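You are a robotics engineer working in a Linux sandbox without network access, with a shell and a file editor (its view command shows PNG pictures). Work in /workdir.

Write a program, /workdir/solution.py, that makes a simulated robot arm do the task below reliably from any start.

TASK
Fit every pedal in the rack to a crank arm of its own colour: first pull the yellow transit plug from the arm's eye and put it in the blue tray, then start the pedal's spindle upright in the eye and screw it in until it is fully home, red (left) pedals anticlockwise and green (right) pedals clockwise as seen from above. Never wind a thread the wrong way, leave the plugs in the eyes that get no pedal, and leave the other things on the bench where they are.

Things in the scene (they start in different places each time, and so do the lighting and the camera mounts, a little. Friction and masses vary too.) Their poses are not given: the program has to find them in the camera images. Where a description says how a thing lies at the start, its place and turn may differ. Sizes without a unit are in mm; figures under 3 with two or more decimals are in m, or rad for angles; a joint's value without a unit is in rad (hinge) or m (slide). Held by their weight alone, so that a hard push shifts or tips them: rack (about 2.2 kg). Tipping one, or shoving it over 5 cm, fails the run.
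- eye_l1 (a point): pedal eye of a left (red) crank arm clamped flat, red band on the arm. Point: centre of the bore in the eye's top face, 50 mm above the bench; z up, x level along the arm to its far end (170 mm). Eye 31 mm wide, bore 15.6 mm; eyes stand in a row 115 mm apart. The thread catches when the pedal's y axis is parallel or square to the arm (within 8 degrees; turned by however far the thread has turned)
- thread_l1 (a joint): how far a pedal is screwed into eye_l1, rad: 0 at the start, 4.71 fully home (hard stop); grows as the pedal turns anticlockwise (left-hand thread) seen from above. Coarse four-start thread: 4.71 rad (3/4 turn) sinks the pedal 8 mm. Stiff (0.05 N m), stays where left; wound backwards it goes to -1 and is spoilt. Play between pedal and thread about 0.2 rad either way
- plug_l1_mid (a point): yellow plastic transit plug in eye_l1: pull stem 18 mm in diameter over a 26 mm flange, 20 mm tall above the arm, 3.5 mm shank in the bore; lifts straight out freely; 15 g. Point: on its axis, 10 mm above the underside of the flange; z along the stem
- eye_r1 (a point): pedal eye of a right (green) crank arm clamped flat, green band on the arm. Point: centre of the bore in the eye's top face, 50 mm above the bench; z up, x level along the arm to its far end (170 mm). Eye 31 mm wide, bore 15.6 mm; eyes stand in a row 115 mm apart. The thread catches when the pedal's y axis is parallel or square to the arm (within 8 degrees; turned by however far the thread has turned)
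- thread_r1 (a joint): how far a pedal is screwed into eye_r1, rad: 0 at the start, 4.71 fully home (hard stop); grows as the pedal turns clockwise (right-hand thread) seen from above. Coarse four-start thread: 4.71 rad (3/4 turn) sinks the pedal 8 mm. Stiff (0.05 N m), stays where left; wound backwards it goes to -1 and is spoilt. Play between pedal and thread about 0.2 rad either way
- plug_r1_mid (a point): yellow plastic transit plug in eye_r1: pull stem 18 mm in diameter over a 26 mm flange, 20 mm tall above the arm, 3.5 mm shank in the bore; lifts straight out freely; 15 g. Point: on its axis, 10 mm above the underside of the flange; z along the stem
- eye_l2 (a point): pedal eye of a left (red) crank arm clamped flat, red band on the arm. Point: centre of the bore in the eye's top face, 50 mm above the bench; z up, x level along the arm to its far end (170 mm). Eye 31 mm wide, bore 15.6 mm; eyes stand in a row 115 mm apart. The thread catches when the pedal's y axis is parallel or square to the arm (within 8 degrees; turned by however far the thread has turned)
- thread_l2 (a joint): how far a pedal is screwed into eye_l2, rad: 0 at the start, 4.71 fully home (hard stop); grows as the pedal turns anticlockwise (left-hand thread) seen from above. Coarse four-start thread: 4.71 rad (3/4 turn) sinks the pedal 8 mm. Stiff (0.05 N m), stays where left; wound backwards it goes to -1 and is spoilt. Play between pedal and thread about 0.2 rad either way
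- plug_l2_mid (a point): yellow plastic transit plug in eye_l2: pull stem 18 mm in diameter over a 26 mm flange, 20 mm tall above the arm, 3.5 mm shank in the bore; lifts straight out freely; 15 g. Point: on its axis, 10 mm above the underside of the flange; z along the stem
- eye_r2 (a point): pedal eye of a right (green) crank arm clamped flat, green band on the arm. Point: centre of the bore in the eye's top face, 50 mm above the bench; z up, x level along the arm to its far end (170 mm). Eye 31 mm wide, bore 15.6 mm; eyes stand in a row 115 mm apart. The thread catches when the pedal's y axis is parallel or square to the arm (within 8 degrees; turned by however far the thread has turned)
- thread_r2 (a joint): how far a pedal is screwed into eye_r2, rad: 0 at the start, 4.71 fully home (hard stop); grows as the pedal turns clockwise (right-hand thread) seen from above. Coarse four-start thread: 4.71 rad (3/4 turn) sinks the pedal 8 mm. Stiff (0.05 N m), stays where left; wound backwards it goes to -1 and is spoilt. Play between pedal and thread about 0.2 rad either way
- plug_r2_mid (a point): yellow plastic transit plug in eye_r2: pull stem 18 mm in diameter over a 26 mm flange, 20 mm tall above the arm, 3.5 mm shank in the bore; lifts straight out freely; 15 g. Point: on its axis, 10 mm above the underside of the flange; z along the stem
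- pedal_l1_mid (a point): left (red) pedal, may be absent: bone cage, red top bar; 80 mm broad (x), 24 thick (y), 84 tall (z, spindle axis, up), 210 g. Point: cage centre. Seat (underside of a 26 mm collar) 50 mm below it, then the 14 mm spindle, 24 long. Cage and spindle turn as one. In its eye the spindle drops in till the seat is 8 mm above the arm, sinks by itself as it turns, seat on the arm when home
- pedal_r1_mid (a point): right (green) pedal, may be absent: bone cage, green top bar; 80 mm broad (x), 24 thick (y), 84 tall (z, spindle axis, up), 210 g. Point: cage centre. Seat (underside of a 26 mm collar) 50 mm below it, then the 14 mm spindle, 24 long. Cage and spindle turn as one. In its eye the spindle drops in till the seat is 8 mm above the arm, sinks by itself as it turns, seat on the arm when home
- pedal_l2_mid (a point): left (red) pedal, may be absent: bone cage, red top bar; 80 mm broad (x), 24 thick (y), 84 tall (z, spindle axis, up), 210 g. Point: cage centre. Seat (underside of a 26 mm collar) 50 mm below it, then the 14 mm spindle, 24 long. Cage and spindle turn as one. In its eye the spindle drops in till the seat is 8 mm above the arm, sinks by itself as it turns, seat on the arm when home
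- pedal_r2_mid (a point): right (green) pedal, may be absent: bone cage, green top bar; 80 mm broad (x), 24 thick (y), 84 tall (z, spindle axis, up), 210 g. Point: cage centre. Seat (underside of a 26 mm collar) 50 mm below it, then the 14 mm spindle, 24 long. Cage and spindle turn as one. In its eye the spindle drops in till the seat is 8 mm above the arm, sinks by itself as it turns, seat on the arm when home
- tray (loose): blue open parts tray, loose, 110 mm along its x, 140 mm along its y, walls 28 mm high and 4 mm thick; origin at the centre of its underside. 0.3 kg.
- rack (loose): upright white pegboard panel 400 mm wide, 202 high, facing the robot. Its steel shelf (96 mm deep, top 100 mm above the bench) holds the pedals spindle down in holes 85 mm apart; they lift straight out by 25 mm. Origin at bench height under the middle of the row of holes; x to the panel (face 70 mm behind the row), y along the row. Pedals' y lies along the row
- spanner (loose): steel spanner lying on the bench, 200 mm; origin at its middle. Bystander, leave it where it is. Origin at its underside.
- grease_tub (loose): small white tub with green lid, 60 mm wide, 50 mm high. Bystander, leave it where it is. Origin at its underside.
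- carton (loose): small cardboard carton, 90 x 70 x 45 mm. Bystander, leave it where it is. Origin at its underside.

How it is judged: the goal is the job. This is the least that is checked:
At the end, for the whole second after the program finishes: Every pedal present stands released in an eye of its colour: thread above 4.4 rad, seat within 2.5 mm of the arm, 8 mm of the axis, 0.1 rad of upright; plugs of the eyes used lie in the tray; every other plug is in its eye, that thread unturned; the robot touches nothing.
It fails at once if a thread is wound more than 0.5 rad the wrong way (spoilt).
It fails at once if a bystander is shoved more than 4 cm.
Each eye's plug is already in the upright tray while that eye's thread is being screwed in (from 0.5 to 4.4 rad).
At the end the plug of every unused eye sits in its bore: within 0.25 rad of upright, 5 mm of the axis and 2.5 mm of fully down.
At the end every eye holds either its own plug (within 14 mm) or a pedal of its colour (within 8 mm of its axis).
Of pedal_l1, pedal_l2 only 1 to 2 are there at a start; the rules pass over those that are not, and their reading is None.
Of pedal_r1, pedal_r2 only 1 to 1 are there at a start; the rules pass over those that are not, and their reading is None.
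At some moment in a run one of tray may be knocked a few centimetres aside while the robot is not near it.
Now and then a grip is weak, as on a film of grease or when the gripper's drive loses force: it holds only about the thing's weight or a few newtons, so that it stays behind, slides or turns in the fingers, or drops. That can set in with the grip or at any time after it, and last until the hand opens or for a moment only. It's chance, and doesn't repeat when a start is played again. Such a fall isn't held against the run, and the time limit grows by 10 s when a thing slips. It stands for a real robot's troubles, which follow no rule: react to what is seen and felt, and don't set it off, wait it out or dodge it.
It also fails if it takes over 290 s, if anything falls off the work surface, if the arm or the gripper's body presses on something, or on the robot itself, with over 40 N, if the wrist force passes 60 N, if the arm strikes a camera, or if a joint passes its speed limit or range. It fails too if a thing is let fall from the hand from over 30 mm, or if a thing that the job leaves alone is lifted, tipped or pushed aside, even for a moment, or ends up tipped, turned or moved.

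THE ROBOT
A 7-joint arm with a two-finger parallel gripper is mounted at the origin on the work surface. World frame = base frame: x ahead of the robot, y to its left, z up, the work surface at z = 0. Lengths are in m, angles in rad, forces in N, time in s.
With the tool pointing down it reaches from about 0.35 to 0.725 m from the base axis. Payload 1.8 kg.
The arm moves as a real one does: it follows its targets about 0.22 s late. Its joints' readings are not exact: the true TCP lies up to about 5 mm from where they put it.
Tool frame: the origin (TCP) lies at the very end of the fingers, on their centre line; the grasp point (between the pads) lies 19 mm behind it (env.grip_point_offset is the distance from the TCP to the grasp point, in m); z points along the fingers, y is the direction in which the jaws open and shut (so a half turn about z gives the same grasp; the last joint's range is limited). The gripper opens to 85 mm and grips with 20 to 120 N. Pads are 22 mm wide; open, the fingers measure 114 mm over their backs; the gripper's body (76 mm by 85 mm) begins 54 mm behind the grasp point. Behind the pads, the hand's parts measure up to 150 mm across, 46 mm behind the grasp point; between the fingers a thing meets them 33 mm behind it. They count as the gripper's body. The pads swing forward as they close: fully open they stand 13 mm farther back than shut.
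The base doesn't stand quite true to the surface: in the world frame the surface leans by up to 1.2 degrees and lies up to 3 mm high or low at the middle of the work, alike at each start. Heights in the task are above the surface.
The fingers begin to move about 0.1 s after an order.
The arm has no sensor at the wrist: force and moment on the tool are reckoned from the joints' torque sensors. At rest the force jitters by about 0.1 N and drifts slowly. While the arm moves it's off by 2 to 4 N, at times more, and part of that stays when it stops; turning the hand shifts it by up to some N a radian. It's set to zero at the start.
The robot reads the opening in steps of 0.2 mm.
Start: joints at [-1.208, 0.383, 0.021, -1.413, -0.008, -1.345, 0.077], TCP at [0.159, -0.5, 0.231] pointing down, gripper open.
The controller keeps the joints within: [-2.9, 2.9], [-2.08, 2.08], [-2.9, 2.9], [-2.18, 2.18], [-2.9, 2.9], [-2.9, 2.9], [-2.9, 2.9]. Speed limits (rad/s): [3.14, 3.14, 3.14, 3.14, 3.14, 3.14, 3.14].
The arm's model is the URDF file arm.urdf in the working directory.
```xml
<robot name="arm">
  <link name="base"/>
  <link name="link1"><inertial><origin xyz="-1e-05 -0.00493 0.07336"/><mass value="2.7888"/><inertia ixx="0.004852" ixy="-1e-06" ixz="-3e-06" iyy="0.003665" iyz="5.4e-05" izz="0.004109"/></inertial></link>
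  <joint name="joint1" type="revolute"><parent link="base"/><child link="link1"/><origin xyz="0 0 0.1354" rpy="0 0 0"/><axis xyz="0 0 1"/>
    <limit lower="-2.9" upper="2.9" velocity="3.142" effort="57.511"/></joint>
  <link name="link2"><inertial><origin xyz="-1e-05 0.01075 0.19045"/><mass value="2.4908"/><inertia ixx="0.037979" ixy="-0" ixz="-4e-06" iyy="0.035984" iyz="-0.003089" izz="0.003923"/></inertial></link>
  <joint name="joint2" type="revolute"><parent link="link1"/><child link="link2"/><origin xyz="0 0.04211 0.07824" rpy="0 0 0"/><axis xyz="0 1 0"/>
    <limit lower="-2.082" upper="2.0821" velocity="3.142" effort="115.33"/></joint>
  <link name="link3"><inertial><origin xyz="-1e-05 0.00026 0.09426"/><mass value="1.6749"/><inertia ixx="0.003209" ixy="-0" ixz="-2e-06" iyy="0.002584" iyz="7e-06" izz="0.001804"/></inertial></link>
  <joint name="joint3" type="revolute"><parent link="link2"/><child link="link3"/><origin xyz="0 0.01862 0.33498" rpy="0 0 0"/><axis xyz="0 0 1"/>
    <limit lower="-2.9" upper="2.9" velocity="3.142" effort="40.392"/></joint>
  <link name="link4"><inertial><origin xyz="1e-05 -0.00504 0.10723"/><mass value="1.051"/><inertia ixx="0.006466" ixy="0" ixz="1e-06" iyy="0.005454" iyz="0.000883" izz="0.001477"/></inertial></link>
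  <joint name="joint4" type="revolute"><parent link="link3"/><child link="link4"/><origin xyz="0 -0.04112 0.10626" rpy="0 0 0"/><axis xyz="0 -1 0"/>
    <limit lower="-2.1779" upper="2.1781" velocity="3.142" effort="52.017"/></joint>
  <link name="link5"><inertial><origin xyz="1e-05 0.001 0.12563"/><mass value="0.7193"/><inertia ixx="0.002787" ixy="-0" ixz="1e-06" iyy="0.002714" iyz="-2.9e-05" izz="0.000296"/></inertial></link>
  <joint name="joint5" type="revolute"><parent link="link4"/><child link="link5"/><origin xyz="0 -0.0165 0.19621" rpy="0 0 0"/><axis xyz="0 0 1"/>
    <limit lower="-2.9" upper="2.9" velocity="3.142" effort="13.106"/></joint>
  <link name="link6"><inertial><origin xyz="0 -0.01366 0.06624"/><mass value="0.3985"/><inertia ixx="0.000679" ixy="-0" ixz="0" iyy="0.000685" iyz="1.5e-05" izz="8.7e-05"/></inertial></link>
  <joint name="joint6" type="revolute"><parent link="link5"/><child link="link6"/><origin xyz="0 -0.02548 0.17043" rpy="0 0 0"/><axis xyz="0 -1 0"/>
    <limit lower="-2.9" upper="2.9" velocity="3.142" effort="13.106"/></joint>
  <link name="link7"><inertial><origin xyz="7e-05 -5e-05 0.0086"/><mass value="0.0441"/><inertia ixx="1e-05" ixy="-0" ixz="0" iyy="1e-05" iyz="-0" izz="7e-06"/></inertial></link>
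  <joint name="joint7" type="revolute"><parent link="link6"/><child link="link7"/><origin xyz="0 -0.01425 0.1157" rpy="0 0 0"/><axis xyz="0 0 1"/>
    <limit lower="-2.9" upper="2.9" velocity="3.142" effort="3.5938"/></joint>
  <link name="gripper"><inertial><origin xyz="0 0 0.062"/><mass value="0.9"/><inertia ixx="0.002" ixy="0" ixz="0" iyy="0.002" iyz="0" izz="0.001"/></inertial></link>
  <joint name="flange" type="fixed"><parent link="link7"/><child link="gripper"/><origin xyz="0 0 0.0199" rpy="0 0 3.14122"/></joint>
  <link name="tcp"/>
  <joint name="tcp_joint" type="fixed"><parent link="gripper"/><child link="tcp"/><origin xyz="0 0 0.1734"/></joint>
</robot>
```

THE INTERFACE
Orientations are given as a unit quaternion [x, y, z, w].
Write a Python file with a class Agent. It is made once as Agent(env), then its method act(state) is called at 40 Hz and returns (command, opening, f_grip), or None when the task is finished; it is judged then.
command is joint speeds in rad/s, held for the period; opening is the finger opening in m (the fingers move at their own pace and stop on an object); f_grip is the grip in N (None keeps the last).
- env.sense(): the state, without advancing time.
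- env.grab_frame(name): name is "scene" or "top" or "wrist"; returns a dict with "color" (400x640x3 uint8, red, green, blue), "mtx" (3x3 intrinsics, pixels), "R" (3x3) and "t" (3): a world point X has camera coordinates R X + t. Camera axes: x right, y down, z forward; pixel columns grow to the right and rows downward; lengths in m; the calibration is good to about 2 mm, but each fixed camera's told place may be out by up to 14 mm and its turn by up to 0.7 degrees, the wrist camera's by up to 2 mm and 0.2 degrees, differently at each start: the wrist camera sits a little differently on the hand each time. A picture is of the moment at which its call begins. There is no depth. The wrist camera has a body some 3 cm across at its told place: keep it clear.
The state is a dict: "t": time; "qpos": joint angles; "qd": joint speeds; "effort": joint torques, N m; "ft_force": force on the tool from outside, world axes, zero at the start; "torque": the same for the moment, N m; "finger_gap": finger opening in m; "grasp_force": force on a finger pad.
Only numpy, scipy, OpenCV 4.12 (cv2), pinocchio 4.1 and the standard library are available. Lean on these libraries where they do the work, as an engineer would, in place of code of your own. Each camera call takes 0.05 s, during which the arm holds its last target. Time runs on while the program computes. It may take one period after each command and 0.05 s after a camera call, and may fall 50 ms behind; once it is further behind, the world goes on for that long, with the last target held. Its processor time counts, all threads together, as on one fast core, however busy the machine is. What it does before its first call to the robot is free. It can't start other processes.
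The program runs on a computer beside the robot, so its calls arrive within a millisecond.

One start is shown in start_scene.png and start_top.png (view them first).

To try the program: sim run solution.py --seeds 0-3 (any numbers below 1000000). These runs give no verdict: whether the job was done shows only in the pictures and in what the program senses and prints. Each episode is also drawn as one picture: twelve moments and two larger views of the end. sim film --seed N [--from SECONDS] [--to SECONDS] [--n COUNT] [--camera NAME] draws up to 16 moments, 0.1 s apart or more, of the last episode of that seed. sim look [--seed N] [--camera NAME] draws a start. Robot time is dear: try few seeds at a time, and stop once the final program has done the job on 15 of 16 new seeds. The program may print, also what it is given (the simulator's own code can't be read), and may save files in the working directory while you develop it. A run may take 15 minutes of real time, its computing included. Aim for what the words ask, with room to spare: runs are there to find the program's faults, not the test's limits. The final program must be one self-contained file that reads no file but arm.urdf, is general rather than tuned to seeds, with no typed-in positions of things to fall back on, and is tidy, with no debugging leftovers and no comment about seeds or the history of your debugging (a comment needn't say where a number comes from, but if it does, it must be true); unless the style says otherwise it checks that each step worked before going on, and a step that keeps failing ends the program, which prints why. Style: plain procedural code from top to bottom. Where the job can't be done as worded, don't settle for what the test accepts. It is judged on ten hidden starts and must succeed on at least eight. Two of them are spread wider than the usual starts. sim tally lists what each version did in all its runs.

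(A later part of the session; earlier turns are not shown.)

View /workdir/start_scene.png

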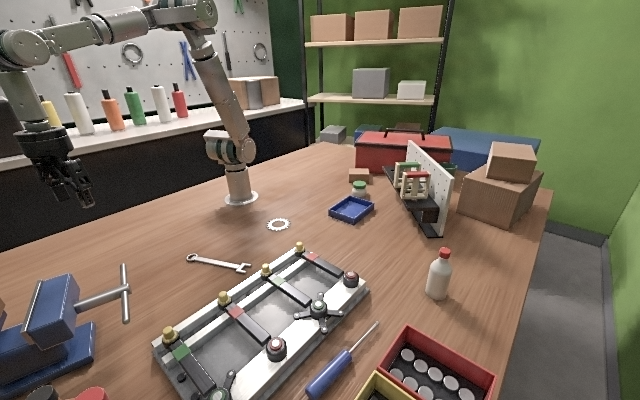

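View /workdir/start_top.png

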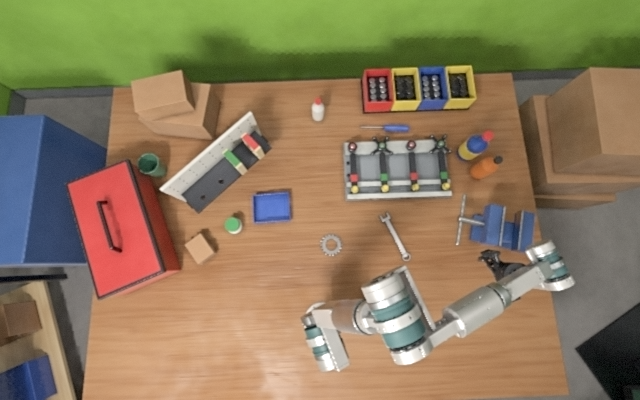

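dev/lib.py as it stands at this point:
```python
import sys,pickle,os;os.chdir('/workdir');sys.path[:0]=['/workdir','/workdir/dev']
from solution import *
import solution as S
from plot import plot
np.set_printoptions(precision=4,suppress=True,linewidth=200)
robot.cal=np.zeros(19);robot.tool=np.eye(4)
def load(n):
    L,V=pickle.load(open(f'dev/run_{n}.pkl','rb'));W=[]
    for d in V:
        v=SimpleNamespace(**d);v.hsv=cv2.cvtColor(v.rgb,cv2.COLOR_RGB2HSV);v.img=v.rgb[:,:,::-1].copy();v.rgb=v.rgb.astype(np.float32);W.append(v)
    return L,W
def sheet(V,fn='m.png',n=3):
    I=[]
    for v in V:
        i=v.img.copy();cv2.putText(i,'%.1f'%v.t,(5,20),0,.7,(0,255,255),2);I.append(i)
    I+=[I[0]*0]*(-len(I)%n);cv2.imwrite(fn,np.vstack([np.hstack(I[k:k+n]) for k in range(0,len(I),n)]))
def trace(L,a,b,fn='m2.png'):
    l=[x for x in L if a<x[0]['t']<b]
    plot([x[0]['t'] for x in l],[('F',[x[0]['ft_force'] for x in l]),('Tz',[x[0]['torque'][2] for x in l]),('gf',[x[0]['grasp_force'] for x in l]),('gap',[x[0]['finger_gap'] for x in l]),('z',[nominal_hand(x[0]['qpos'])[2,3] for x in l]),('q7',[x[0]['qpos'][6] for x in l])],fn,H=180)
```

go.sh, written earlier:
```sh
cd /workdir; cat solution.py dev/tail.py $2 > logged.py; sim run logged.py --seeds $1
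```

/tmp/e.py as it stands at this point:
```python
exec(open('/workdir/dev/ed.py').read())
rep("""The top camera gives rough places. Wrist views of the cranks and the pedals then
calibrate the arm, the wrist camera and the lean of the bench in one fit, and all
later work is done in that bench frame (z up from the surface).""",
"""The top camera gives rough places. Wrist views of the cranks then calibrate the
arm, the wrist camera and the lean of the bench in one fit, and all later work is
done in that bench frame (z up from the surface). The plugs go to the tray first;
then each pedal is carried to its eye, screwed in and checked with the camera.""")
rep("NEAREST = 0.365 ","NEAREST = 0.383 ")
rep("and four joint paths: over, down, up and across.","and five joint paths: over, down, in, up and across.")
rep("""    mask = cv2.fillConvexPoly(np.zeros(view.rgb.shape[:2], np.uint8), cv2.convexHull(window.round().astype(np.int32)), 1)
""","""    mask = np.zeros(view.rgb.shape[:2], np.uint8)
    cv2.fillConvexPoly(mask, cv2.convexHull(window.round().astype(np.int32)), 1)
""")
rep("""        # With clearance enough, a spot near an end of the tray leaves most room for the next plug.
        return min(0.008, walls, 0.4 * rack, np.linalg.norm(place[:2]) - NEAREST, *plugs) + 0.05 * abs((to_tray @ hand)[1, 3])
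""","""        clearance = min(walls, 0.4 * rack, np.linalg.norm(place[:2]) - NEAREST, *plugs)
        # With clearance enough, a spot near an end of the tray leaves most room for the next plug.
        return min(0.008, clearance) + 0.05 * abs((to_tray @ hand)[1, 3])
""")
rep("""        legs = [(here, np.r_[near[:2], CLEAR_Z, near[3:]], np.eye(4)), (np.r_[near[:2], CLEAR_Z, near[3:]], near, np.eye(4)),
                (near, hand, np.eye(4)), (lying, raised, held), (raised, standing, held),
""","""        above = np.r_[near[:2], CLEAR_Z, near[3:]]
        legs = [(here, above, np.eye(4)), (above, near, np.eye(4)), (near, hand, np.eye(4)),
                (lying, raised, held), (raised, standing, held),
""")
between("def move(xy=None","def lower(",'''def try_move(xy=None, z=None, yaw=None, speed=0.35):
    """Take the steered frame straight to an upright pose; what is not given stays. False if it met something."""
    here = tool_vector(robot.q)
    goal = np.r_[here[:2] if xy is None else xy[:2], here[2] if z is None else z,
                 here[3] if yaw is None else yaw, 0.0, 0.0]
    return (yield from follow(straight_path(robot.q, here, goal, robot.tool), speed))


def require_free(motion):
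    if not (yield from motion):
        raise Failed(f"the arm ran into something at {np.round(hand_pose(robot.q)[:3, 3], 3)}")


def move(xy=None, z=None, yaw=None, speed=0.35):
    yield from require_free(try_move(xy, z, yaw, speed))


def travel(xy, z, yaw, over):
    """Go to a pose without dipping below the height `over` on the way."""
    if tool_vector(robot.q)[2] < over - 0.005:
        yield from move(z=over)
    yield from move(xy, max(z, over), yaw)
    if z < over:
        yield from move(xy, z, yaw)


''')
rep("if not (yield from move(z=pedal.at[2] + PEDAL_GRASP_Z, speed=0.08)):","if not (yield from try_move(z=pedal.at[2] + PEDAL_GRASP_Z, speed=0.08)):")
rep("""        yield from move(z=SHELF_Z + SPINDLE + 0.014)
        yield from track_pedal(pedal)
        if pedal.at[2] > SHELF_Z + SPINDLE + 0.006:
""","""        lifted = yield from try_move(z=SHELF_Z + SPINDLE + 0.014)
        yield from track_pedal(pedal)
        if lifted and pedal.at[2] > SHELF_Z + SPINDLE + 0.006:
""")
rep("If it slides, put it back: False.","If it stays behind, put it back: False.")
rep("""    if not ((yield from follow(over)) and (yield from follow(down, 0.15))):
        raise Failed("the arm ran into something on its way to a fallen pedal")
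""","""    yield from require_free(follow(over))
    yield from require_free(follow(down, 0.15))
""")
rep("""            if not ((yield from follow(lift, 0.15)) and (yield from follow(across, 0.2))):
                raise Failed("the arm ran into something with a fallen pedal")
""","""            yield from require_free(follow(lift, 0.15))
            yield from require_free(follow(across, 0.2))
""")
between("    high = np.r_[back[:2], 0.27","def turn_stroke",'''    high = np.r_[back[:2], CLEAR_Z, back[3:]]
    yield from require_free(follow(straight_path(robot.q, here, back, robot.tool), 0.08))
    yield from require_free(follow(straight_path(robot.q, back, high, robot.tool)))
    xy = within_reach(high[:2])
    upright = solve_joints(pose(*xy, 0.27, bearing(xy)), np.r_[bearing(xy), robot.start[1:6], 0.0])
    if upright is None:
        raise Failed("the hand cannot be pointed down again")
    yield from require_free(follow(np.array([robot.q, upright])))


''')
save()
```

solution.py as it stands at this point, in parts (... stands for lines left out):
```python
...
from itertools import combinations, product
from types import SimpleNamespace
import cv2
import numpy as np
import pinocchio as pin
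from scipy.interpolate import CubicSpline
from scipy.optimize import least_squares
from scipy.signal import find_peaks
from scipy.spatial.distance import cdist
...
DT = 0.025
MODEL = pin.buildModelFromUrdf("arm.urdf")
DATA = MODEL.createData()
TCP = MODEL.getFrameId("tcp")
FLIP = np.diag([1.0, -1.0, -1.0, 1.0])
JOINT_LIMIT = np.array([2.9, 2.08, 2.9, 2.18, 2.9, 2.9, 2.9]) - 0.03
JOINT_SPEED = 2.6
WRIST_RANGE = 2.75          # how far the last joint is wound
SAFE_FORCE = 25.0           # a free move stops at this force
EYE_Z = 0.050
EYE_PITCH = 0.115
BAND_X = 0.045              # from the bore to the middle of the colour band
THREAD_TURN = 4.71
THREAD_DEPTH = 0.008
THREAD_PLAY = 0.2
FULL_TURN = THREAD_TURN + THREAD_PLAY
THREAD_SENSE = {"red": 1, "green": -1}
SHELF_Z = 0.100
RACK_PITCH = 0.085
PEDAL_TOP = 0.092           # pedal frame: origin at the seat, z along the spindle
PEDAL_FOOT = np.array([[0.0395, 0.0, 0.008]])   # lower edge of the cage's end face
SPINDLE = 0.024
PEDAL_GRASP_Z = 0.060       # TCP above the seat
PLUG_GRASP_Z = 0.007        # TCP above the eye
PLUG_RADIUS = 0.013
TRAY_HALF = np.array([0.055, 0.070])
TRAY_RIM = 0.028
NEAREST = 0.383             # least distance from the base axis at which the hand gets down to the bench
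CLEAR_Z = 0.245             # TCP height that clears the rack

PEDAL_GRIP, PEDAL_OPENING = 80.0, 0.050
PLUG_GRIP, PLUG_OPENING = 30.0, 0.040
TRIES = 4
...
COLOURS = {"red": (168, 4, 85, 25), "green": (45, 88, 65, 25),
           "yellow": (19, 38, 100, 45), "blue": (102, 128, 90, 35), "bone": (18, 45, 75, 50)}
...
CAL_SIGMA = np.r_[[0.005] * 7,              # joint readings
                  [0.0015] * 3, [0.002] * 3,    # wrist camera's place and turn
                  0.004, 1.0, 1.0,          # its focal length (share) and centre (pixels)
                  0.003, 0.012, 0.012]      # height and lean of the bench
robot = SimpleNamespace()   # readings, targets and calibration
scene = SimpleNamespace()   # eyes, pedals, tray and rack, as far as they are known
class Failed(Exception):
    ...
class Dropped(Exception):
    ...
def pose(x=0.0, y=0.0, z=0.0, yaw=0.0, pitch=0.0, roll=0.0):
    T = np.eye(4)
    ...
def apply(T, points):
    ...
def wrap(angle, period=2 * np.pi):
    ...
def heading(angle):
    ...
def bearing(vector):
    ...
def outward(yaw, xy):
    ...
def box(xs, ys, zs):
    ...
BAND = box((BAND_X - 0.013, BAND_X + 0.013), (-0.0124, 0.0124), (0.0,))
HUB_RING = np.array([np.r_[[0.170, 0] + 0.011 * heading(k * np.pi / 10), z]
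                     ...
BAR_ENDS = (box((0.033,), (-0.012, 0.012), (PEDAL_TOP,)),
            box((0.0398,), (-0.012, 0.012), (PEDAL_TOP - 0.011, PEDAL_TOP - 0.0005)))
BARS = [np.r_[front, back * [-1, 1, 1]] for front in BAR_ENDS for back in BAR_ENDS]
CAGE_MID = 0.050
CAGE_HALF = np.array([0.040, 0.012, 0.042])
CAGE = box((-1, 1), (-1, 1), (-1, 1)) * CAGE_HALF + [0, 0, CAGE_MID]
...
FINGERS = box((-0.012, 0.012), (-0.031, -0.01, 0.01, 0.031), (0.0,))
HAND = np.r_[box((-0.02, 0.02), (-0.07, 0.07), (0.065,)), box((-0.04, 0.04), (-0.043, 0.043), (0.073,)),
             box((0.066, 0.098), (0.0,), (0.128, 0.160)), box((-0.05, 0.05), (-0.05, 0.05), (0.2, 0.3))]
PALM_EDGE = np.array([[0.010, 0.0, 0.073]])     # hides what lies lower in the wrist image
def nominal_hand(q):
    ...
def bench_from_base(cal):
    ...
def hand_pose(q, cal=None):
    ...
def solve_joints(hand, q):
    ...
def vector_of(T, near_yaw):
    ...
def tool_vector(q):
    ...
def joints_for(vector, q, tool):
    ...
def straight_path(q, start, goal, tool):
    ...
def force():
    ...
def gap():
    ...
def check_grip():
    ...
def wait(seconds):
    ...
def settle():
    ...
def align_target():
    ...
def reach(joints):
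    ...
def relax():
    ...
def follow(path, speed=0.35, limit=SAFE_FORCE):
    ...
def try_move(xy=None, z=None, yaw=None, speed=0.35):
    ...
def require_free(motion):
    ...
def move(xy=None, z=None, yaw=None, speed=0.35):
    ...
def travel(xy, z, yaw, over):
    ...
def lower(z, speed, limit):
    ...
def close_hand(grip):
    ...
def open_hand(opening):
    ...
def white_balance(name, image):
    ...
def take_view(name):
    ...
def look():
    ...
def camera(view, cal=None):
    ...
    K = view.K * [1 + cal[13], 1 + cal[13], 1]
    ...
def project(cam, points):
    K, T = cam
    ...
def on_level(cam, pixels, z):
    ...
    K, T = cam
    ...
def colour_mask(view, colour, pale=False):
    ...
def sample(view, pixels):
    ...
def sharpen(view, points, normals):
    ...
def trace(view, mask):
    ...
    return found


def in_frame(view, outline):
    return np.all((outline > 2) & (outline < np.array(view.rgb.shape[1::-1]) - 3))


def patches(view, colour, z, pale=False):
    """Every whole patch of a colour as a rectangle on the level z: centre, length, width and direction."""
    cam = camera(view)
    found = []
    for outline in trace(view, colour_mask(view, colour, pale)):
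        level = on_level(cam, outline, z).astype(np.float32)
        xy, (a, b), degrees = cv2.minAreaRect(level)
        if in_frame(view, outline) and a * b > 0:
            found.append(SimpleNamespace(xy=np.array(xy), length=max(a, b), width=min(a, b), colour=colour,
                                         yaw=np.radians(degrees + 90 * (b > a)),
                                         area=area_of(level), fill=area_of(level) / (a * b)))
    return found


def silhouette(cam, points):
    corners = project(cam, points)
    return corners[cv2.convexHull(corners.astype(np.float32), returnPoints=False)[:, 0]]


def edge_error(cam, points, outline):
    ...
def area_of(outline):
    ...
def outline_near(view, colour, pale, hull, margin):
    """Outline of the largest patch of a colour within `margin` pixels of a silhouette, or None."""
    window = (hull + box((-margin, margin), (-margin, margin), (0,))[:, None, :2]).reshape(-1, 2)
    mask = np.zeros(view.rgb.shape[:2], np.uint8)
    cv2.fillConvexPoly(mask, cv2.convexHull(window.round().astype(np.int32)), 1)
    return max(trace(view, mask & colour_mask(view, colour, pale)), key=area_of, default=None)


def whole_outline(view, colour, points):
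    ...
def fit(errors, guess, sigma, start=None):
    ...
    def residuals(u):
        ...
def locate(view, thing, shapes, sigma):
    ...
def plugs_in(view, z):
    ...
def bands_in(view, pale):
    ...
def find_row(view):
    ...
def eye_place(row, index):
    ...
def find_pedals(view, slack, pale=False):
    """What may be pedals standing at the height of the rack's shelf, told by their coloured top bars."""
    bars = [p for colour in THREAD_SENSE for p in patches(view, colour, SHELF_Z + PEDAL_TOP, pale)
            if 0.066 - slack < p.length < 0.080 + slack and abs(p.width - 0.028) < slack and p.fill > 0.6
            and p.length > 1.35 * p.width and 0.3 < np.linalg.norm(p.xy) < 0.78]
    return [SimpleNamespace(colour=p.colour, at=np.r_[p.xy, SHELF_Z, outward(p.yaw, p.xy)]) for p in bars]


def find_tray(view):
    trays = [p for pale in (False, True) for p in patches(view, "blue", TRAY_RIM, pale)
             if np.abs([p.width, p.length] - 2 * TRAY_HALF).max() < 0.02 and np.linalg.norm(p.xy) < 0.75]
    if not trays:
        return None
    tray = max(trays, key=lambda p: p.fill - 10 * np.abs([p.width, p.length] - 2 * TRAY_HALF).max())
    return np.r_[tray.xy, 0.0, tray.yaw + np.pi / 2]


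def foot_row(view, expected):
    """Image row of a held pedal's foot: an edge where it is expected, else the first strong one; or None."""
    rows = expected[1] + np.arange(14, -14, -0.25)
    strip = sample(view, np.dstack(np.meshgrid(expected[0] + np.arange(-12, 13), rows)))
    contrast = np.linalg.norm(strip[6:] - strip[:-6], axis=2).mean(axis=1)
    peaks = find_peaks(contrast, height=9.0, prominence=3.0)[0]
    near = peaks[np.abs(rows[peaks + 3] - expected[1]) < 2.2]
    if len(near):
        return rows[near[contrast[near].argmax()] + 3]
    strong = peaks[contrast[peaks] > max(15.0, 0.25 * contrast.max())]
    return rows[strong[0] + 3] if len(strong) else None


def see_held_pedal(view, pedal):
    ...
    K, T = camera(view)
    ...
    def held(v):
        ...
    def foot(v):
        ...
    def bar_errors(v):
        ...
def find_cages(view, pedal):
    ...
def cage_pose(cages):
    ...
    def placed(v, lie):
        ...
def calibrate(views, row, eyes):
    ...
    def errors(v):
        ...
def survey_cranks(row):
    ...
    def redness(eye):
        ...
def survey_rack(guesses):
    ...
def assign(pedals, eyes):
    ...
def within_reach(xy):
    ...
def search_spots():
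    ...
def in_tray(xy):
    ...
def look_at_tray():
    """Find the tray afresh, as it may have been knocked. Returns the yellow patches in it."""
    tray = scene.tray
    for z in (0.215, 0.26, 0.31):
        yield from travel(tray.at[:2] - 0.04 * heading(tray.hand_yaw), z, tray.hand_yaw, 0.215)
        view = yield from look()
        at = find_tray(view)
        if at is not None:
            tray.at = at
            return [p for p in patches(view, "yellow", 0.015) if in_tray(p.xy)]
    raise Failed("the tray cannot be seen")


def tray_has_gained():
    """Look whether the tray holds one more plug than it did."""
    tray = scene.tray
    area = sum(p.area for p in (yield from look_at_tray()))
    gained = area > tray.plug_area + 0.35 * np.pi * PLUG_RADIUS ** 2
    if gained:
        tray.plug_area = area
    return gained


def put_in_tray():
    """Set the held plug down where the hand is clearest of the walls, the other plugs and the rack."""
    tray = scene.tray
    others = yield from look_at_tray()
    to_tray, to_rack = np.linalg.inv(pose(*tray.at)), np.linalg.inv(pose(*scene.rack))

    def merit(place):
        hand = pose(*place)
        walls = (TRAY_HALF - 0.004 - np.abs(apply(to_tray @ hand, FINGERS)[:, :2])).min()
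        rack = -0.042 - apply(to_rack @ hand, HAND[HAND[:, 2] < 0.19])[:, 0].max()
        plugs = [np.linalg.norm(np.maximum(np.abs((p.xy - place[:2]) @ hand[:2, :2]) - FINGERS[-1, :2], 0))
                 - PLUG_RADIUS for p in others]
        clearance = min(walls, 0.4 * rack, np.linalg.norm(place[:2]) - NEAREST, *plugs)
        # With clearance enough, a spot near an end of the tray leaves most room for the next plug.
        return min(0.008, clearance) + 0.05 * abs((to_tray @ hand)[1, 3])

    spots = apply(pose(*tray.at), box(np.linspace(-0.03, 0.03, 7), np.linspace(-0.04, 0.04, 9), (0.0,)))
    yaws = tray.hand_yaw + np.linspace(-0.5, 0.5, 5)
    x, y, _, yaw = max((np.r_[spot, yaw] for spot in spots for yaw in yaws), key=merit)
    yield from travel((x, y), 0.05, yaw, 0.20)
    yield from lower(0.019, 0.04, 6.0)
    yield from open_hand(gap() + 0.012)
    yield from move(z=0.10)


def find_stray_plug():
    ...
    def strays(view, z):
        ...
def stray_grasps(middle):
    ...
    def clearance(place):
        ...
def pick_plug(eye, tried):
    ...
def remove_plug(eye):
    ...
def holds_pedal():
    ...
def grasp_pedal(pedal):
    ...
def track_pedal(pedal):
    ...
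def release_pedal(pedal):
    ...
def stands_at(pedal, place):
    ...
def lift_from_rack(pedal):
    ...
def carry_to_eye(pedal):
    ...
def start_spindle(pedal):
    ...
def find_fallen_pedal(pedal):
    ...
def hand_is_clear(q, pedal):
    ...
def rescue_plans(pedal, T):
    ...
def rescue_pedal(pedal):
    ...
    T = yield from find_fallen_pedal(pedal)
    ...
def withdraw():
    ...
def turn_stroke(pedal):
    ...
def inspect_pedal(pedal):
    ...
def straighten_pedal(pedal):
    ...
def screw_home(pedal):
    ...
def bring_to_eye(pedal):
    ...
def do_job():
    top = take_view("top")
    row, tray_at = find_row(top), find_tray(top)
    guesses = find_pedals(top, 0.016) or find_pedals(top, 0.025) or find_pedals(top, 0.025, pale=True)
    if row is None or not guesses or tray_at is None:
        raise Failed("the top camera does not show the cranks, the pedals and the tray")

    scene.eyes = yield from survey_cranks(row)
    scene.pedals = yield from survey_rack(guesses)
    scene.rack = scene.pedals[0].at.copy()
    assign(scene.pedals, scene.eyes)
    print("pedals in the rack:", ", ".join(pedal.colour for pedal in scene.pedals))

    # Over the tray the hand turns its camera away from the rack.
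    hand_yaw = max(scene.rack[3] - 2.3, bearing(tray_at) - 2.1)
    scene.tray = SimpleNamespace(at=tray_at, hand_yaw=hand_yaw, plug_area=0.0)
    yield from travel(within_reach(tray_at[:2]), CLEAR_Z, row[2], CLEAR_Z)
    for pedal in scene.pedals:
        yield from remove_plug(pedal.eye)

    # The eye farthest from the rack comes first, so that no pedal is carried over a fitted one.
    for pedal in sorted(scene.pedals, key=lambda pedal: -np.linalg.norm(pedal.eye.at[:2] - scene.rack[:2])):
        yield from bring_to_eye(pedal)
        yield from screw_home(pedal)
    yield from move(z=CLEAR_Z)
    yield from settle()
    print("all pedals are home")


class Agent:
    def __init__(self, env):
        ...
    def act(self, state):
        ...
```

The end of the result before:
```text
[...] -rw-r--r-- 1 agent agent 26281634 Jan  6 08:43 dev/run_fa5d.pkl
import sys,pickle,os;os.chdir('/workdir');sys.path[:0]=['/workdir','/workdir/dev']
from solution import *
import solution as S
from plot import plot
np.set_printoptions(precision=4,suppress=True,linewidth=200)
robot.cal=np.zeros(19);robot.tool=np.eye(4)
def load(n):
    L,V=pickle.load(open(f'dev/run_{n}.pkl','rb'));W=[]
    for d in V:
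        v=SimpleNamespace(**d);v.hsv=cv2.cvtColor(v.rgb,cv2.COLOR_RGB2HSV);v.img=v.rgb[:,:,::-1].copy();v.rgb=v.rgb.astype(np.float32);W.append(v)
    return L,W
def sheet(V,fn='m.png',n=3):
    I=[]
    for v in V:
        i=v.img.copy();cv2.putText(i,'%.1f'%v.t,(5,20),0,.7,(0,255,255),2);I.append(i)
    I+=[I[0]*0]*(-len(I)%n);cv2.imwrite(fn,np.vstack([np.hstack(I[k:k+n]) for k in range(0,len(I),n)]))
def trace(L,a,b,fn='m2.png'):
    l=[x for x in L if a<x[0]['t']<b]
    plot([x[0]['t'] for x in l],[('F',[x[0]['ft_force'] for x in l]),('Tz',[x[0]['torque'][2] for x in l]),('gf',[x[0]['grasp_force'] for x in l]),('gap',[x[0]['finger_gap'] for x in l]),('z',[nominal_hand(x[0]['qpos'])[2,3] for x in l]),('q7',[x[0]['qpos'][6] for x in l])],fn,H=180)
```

```bash
cd /workdir && sim run solution.py --seeds 104-109 | grep -v "plug of a\|drawn"
```

```text
seed 104: ran (145.41 s, 0.28 s of it while the program computed)
  peaks (forces smoothed over 0.04 s; joint_speed as a share of its limit): {'wrist_N': 7.28, 'joint_speed': 0.63}
  printed:
    calibrated on 26 sightings, median error 0.25 px
    pedals in the rack: red, green, red
    red pedal turned 1.89 rad, seat 5.5 mm above the arm
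    red pedal turned 4.85 rad, seat 0.5 mm above the arm
    red pedal turned 2.07 rad, seat 5.2 mm above the arm
    red pedal turned 4.84 rad, seat 0.9 mm above the arm
    the green pedal slipped from the fingers
    green pedal turned 2.70 rad, seat 4.2 mm above the arm
    green pedal turned 4.83 rad, seat 0.2 mm above the arm
    all pedals are home
seed 105: ran (141.64 s, 0.19 s of it while the program computed)
  peaks (forces smoothed over 0.04 s; joint_speed as a share of its limit): {'wrist_N': 6.36, 'joint_speed': 0.63}
  printed:
    calibrated on 23 sightings, median error 0.22 px
    pedals in the rack: red, red, green
    red pedal turned 2.11 rad, seat 5.2 mm above the arm
    red pedal turned 4.81 rad, seat 0.9 mm above the arm
    red pedal turned 2.29 rad, seat 4.8 mm above the arm
    red pedal turned 4.82 rad, seat 0.9 mm above the arm
    green pedal turned 2.51 rad, seat 4.1 mm above the arm
    green pedal turned 4.83 rad, seat 0.0 mm above the arm
    all pedals are home
seed 106: ran (54.78 s, 0.28 s of it while the program computed)
  peaks (forces smoothed over 0.04 s; joint_speed as a share of its limit): {'wrist_N': 3.08, 'joint_speed': 0.62}
  printed:
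    calibrated on 25 sightings, median error 0.32 px
    pedals in the rack: red, green
    giving up: a fallen plug cannot be found
seed 107: ran (138.13 s, 0.23 s of it while the program computed)
  peaks (forces smoothed over 0.04 s; joint_speed as a share of its limit): {'wrist_N': 6.53, 'joint_speed': 0.62}
  printed:
    calibrated on 26 sightings, median error 0.19 px
    pedals in the rack: red, red, green
    green pedal turned 3.19 rad, seat 3.3 mm above the arm
    green pedal turned 4.83 rad, seat 0.3 mm above the arm
    red pedal turned 2.24 rad, seat 4.0 mm above the arm
    red pedal turned 4.84 rad, seat 0.9 mm above the arm
    red pedal turned 2.50 rad, seat 3.9 mm above the arm
    red pedal turned 4.84 rad, seat 0.7 mm above the arm
    all pedals are home
seed 108: ran (138.5 s, 0.4 s of it while the program computed)
  peaks (forces smoothed over 0.04 s; joint_speed as a share of its limit): {'wrist_N': 6.18, 'joint_speed': 0.62}
  printed:
    calibrated on 24 sightings, median error 0.20 px
    pedals in the rack: red, red, green
    red pedal turned 2.16 rad, seat 5.4 mm above the arm
    red pedal turned 4.82 rad, seat 0.4 mm above the arm
    red pedal turned 2.35 rad, seat 4.6 mm above the arm
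    red pedal turned 4.82 rad, seat 0.1 mm above the arm
    green pedal turned 2.69 rad, seat 3.9 mm above the arm
    green pedal turned 4.84 rad, seat 0.2 mm above the arm
    all pedals are home
seed 109: ran (104.34 s, 0.27 s of it while the program computed)
  peaks (forces smoothed over 0.04 s; joint_speed as a share of its limit): {'wrist_N': 6.51, 'joint_speed': 0.62}
  printed:
    calibrated on 27 sightings, median error 0.24 px
    pedals in the rack: green, red
    the red pedal slipped from the fingers
    red pedal turned 2.28 rad, seat 4.7 mm above the arm
    red pedal turned 4.82 rad, seat 0.4 mm above the arm
    green pedal turned 2.72 rad, seat 4.2 mm above the arm
    green pedal turned 4.84 rad, seat 0.1 mm above the arm
    all pedals are home
6 run
```

View /workdir/pics/film_36_106.png

```bash
cd /workdir && ls pics | tail -12; sim tally | tail -3
```

```text
The path /workdir/pics/film_36_106.png does not exist. Please provide a valid path.
```

```text
film_9_3.png
look_1.png
look_10.png
look_2.png
look_3.png
look_4.png
look_5.png
look_6.png
look_7.png
look_8.png
look_9.png
part_0_4.png
version 11, logged.py: 6 runs, on seeds 8-13; peak wrist force 10 N, highest fall 2 mm, largest shift of a thing to be left alone 0 mm
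version 12, logged.py: 6 runs, on seeds 8-13; peak wrist force 9 N, highest fall 2 mm, largest shift of a thing to be left alone 0 mm
version 13, solution.py as it stands: 10 runs, on seeds 100-109; peak wrist force 8 N, highest fall 2 mm, largest shift of a thing to be left alone 0 mm
```

```bash
cd /workdir && ls pics/*_106.png; cp pics/film_*_106.png /tmp/f106.png; sim film --seed 106 --from 24 --to 48 --n 16 --camera wrist
```

View /tmp/f106.png

```text
pics/film_38_106.png
picture: /workdir/pics/part_1_106.png
```

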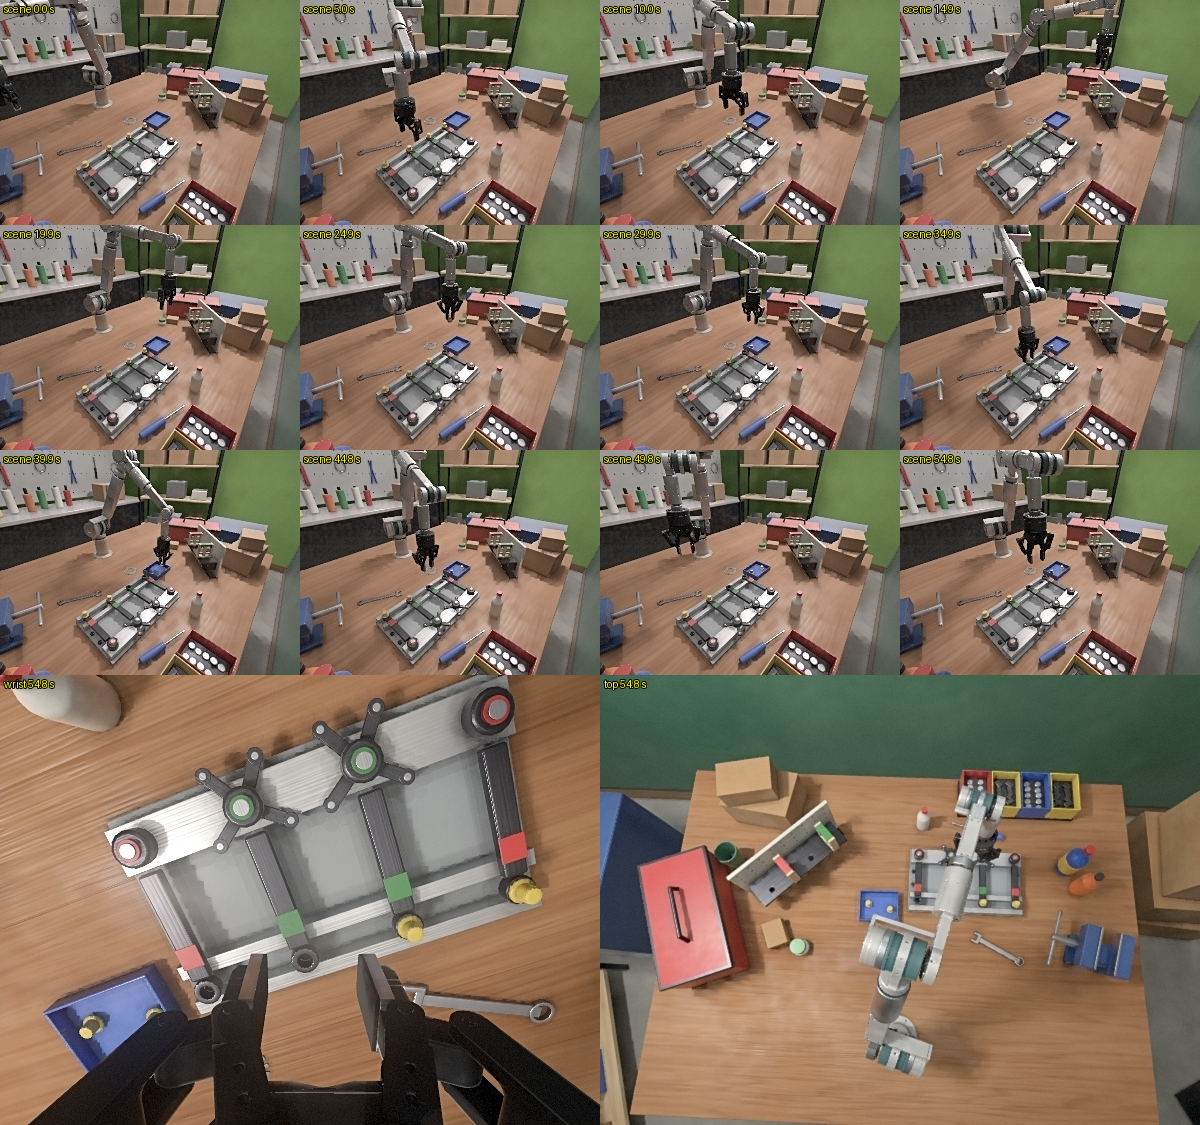

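```bash
cd /workdir && bash dev/go.sh 106-106 > dev/o2.txt; cat dev/o2.txt | cut -c1-160 | tail -20
```

```text
    45.5    locate green True [ 0.1 -0.1 -0.1 -2.6] [642.9 264.1  98.8 780.4] [4, np.float64(0.033)]
    48.2    held (array([  0.4,   0. , -63.4,  -0. ,  -0.7,   0. ]), 'seat', array([643.1, 263.8, 132.3]))
    50.9    held (array([  0.8,   0. , -63.5,  -0. ,  -0.9,   0. ]), 'seat', array([ 464.8, -165.7,  130.8]))
    56.3    held (array([  0.7,   0. , -63.2,  -0. ,  -0.8,   0. ]), 'seat', array([ 463.7, -166. ,   55.1]))
    63.5    locate green True [ -0.5  -0.6   2.4 196.6] [ 463.3 -166.6   53.2  344.6] [4, np.float64(-0.033)]
    63.5 green pedal turned 2.80 rad, seat 3.3 mm above the arm
    69.2    locate green True [ 0.3  0.4 -0.4 50.9] [  464.2  -165.5    49.9 -1709. ] [4, np.float64(-0.033)]
    69.2 green pedal turned 4.85 rad, seat 0.0 mm above the arm
    72.0    locate red True [ 0.   0.   0.1 -1. ] [523.4 385.3 100.  782.3] [4, np.float64(0.033)]
    74.8    held (array([  0.9,   0. , -59.2,  -0. ,  -0.2,   0. ]), 'seat', array([523.8, 385.9, 137.8]))
    77.5    held (array([  1.3,   0. , -56.8,   0. ,   0.2,   0. ]), 'seat', array([464.2, -50.8, 132.4]))
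    82.3    held (array([  1.3,   0. , -56.4,   0. ,   0.2,   0. ]), 'seat', array([464.1, -51. ,  61.6]))
    89.4    locate red True [  -0.2    0.2   -3.3 -118.1] [ 463.4  -50.7   54.4 -525.9] [4, np.float64(-0.033)]
    89.4 red pedal turned 2.61 rad, seat 4.5 mm above the arm
    95.2    locate red True [  0.3  -0.4  -0.9 -70.7] [ 463.8  -51.3   50.3 1699.4] [4, np.float64(-0.033)]
    95.2 red pedal turned 4.84 rad, seat 0.4 mm above the arm
    96.3 all pedals are home
    96.3 dev/run_518d.pkl [-0.     -0.002   0.0014 -0.0007 -0.0008  0.0011 -0.0001 -0.0008  0.0008 -0.      0.0001 -0.0002  0.0011 -0.0009 -0.2894  0.2789  0.00
seed 106 drawn, picture: /workdir/pics/film_39_106.png
1 run
```

```bash
cd /workdir && cat > dev/t20.py <<'EOF'
from lib import *
import glob
for f in ['518d']+[g[8:12] for g in sorted(glob.glob('dev/run_????.pkl')) if '518d' not in g]:
    L,V=load(f);out=[];keep=[]
    for v in V:
        if v.name!='wrist' or len(v.cal)!=19: continue
        robot.cal=v.cal
        h=hand_pose(v.q)
        at=find_tray(v)
        if at is None or abs(h[2,3]-.215)>.005: continue
        scene.tray=SimpleNamespace(at=at)
        ps=[p for p in patches(v,'yellow',.015) if in_tray(p.xy)]
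        out.append((round(v.t),[round(p.area*1e6) for p in ps]));keep.append(v)
    print(f,out)
    if f=='518d': sheet(keep,n=2)
EOF
python dev/t20.py
```

View /workdir/m.png

View /workdir/pics/part_1_106.png

```text
518d [(26, []), (30, [216]), (38, [236]), (43, [226, 304])]
10a5 [(20, []), (24, [440]), (32, [449]), (36, [444, 452]), (44, [448, 442]), (49, [462, 417, 450])]
13b3 [(20, []), (25, [377]), (32, [389]), (36, [357, 400]), (50, [545, 531])]
1ce1 [(21, []), (26, [408]), (33, [404]), (37, [390, 387]), (45, [364, 413]), (52, [370, 396]), (57, [432, 333, 412])]
3e57 [(21, []), (26, [436]), (32, [423]), (37, [417, 448])]
458e [(27, []), (32, [357]), (39, [332]), (43, [288, 374]), (51, [339, 371]), (55, [345, 325, 355])]
6596 []
6a48 [(26, []), (30, [351]), (38, [304]), (43, [344, 386])]
7f42 []
a6d8 []
a9f6 [(26, []), (31, [403]), (38, [399]), (42, [393, 415])]
b546 [(26, []), (31, [335]), (38, [312]), (43, [351, 364])]
c930 [(27, []), (31, [399]), (39, [408]), (44, [481, 419]), (51, [465, 441]), (56, [478, 448, 436])]
f4bf [(26, []), (39, [440]), (44, [455, 428])]
fa5d [(21, []), (35, []), (40, [416]), (47, [372]), (52, [375, 430]), (59, [391, 422]), (64, [384, 448, 449])]
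```

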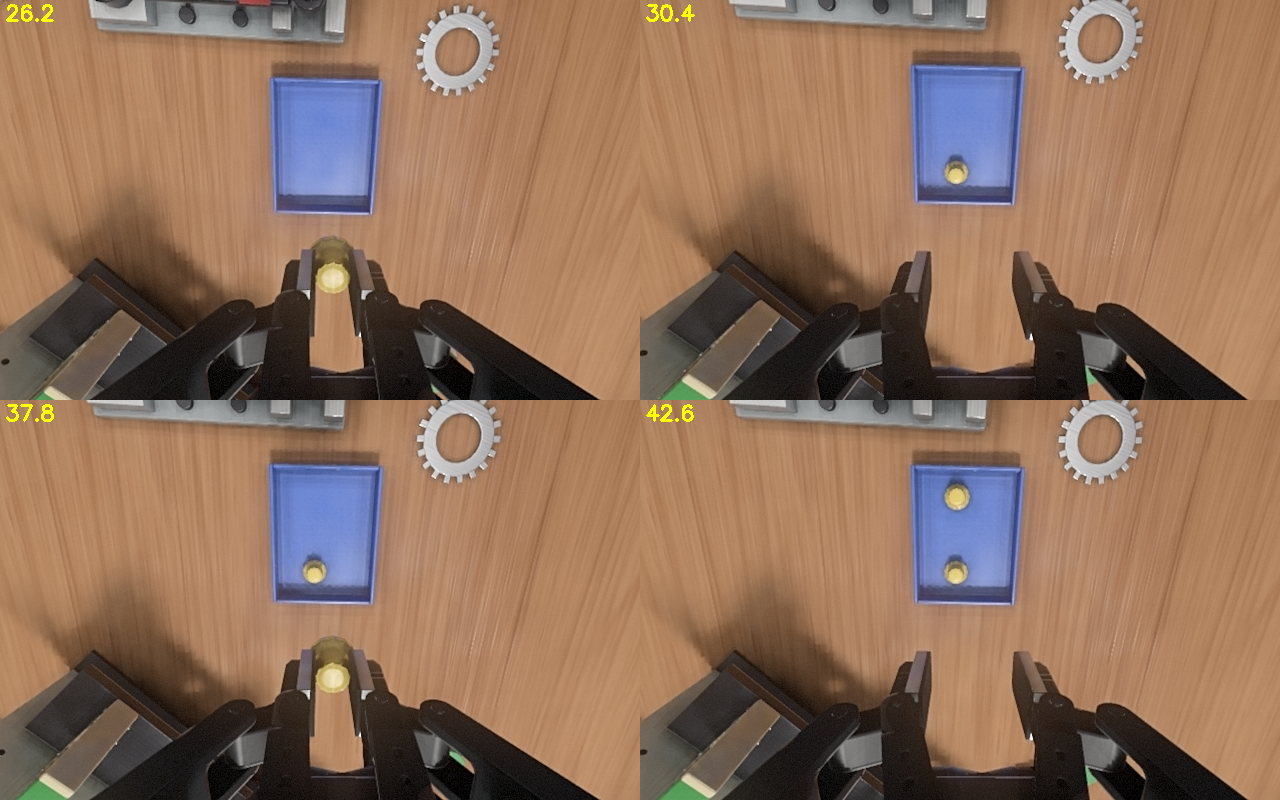

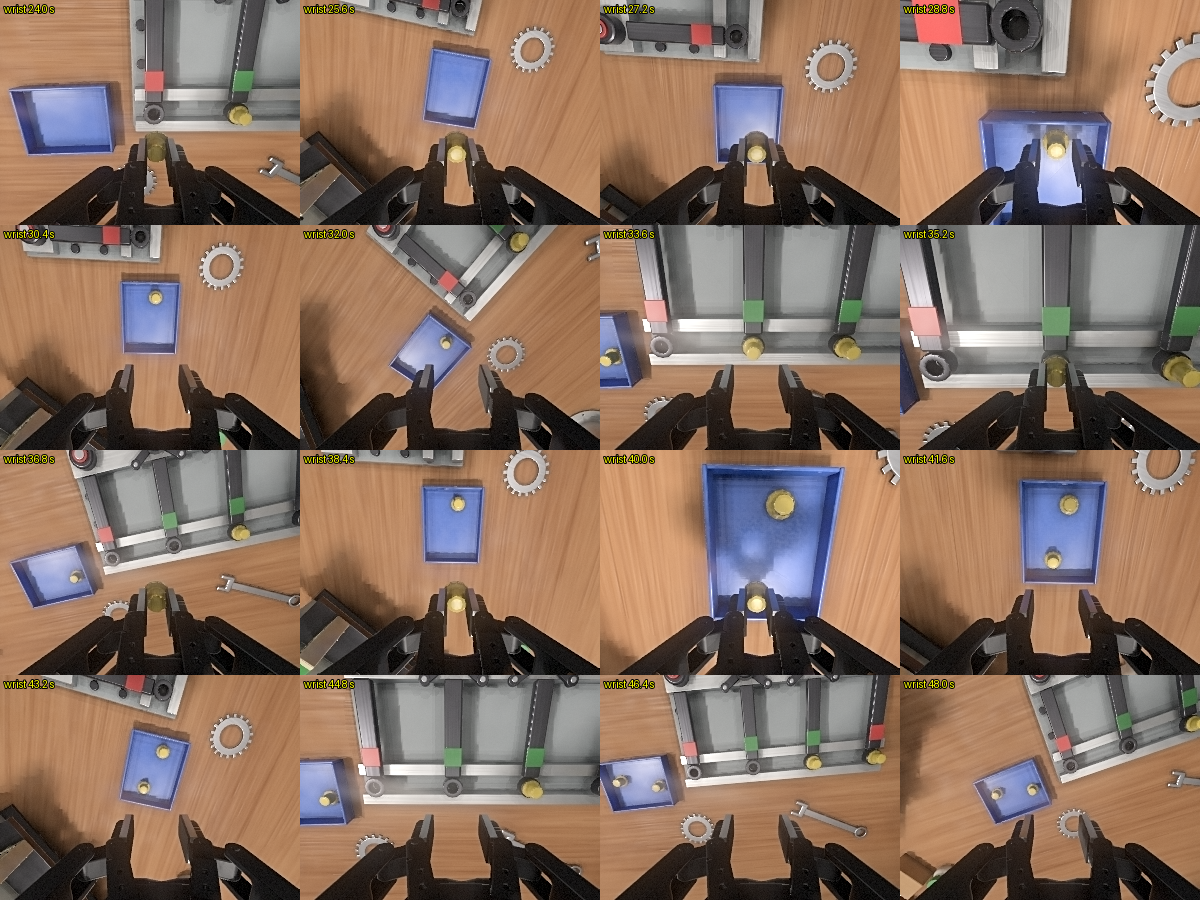

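```bash
cd /workdir && cat > /tmp/e.py <<'EOF'
exec(open('/workdir/dev/ed.py').read())
between("def patches(","def silhouette(",'''def rectangles(view, mask, z):
    """Every whole patch in a mask as a rectangle on the level z: centre, length, width and direction."""
    cam = camera(view)
    found = []
    for outline in trace(view, mask):
        level = on_level(cam, outline, z).astype(np.float32)
        xy, (a, b), degrees = cv2.minAreaRect(level)
        if in_frame(view, outline) and a * b > 0:
            found.append(SimpleNamespace(xy=np.array(xy), length=max(a, b), width=min(a, b),
                                         yaw=np.radians(degrees + 90 * (b > a)),
                                         area=area_of(level), fill=area_of(level) / (a * b)))
    return found


def patches(view, colour, z, pale=False):
    return rectangles(view, colour_mask(view, colour, pale), z)


def window_mask(view, corners):
    mask = np.zeros(view.rgb.shape[:2], np.uint8)
    return cv2.fillConvexPoly(mask, cv2.convexHull(corners.round().astype(np.int32)), 1)


''')
rep("""    mask = np.zeros(view.rgb.shape[:2], np.uint8)
    cv2.fillConvexPoly(mask, cv2.convexHull(window.round().astype(np.int32)), 1)
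    return max(trace(view, mask & colour_mask(view, colour, pale)), key=area_of, default=None)""",
"""    return max(trace(view, window_mask(view, window) & colour_mask(view, colour, pale)), key=area_of, default=None)""")
between("    bars = [p for colour in THREAD_SENSE for p in patches(view, colour, SHELF_Z","def find_tray",'''    return [SimpleNamespace(colour=colour, at=np.r_[p.xy, SHELF_Z, outward(p.yaw, p.xy)])
            for colour in THREAD_SENSE for p in patches(view, colour, SHELF_Z + PEDAL_TOP, pale)
            if 0.066 - slack < p.length < 0.080 + slack and abs(p.width - 0.028) < slack and p.fill > 0.6
            and p.length > 1.35 * p.width and 0.3 < np.linalg.norm(p.xy) < 0.78]


''')
rep("def foot_row(",'''def plugs_in_tray(view, at):
    """Patches of plugs in the tray: all that is redder than blue inside its rim, which glare does not alter."""
    rim = apply(pose(*at), box((-1, 1), (-1, 1), (1,)) * np.r_[TRAY_HALF - 0.005, TRAY_RIM])
    mask = window_mask(view, project(camera(view), rim)) & (view.rgb[..., 0] > view.rgb[..., 2] + 5)
    return [p for p in rectangles(view, mask, 0.015) if p.area > 0.2 * PLUG_AREA]


def foot_row(''')
rep("PLUG_RADIUS = 0.013\n","PLUG_RADIUS = 0.013\nPLUG_AREA = np.pi * PLUG_RADIUS ** 2\n")
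rep('''            return [p for p in patches(view, "yellow", 0.015) if in_tray(p.xy)]''','''            return plugs_in_tray(view, at)''')
rep("Returns the yellow patches in it.","Returns the patches of plugs in it.")
between("    area = sum(p.area for p in (yield from look_at_tray()))","def put_in_tray",'''    count = sum(max(1, round(p.area / PLUG_AREA)) for p in (yield from look_at_tray()))
    if count <= tray.plugs:
        return False
    tray.plugs += 1
    return True


''')
rep("plug_area=0.0","plugs=0")
save()
EOF
python /tmp/e.py; awk 'length>120{print NR": "length}' solution.py
sed -i "s/ps=\[p for p in patches.*/ps=plugs_in_tray(v,at)/" dev/t20.py; python dev/t20.py
cat > dev/t21.py <<'EOF'
from lib import *
import glob
for f in [g[8:12] for g in sorted(glob.glob('dev/run_????.pkl'))]:
    L,V=load(f);out=[]
    for v in V:
        if v.name!='wrist' or len(v.cal)!=19 or not hasattr(v,'loc'): continue
        robot.cal=v.cal
        c,b,a=v.loc[0]
        if abs(b[2]-EYE_Z)>.001 or abs(hand_pose(v.q)[2,3]-.11)>.005: continue
        out.append([(round(p.width*1e3),round(p.length*1e3),round(np.linalg.norm(p.xy-b[:2])*1e3,1)) for p in patches(v,'yellow',.058) if np.linalg.norm(p.xy-b[:2])<.03])
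    print(f,out)
EOF
python dev/t21.py
```

```text
518d [(26, []), (30, [497]), (38, [493]), (43, [494, 481])]
10a5 [(20, []), (24, [507]), (32, [500]), (36, [501, 501]), (44, [495, 501]), (49, [496, 489, 502])]
13b3 [(20, []), (25, [497]), (32, [496]), (36, [488, 497]), (50, [627, 582])]
1ce1 [(21, []), (26, [498]), (33, [498]), (37, [484, 499]), (45, [483, 498]), (52, [482, 500]), (57, [488, 494, 498])]
3e57 [(21, []), (26, [486]), (32, [485]), (37, [493, 489])]
458e [(27, []), (32, [493]), (39, [494]), (43, [496, 495]), (51, [487, 482]), (55, [507, 493, 492])]
6596 []
6a48 [(26, []), (30, [499]), (38, [499]), (43, [502, 469])]
7f42 []
a6d8 []
a9f6 [(26, []), (31, [493]), (38, [488]), (42, [492, 498])]
b546 [(26, []), (31, [508]), (38, [507]), (43, [513, 503])]
c930 [(27, []), (31, [501]), (39, [501]), (44, [503, 505]), (51, [501, 503]), (56, [500, 483, 505])]
f4bf [(26, []), (39, [505]), (44, [492, 505])]
fa5d [(21, []), (35, []), (40, [487]), (47, [489]), (52, [493, 498]), (59, [499, 496]), (64, [495, 496, 504])]
10a5 []
13b3 []
1ce1 []
3e57 []
458e [[(25, 27, np.float64(1.5))], [(25, 28, np.float64(1.0))], [(25, 28, np.float64(0.2))]]
518d [[(24, 28, np.float64(1.6))], [(22, 28, np.float64(1.1))]]
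6596 []
6a48 [[(26, 27, np.float64(2.4))], [(24, 28, np.float64(1.5))]]
7f42 []
a6d8 []
a9f6 [[(26, 27, np.float64(1.9))], [(27, 27, np.float64(1.9))]]
b546 [[(25, 28, np.float64(1.1))], [(25, 28, np.float64(1.4))]]
c930 [[(25, 28, np.float64(2.0))], [(25, 28, np.float64(0.9))], [(25, 28, np.float64(1.4))]]
f4bf [[(24, 28, np.float64(2.2))], [(24, 29, np.float64(0.6))]]
fa5d []
```

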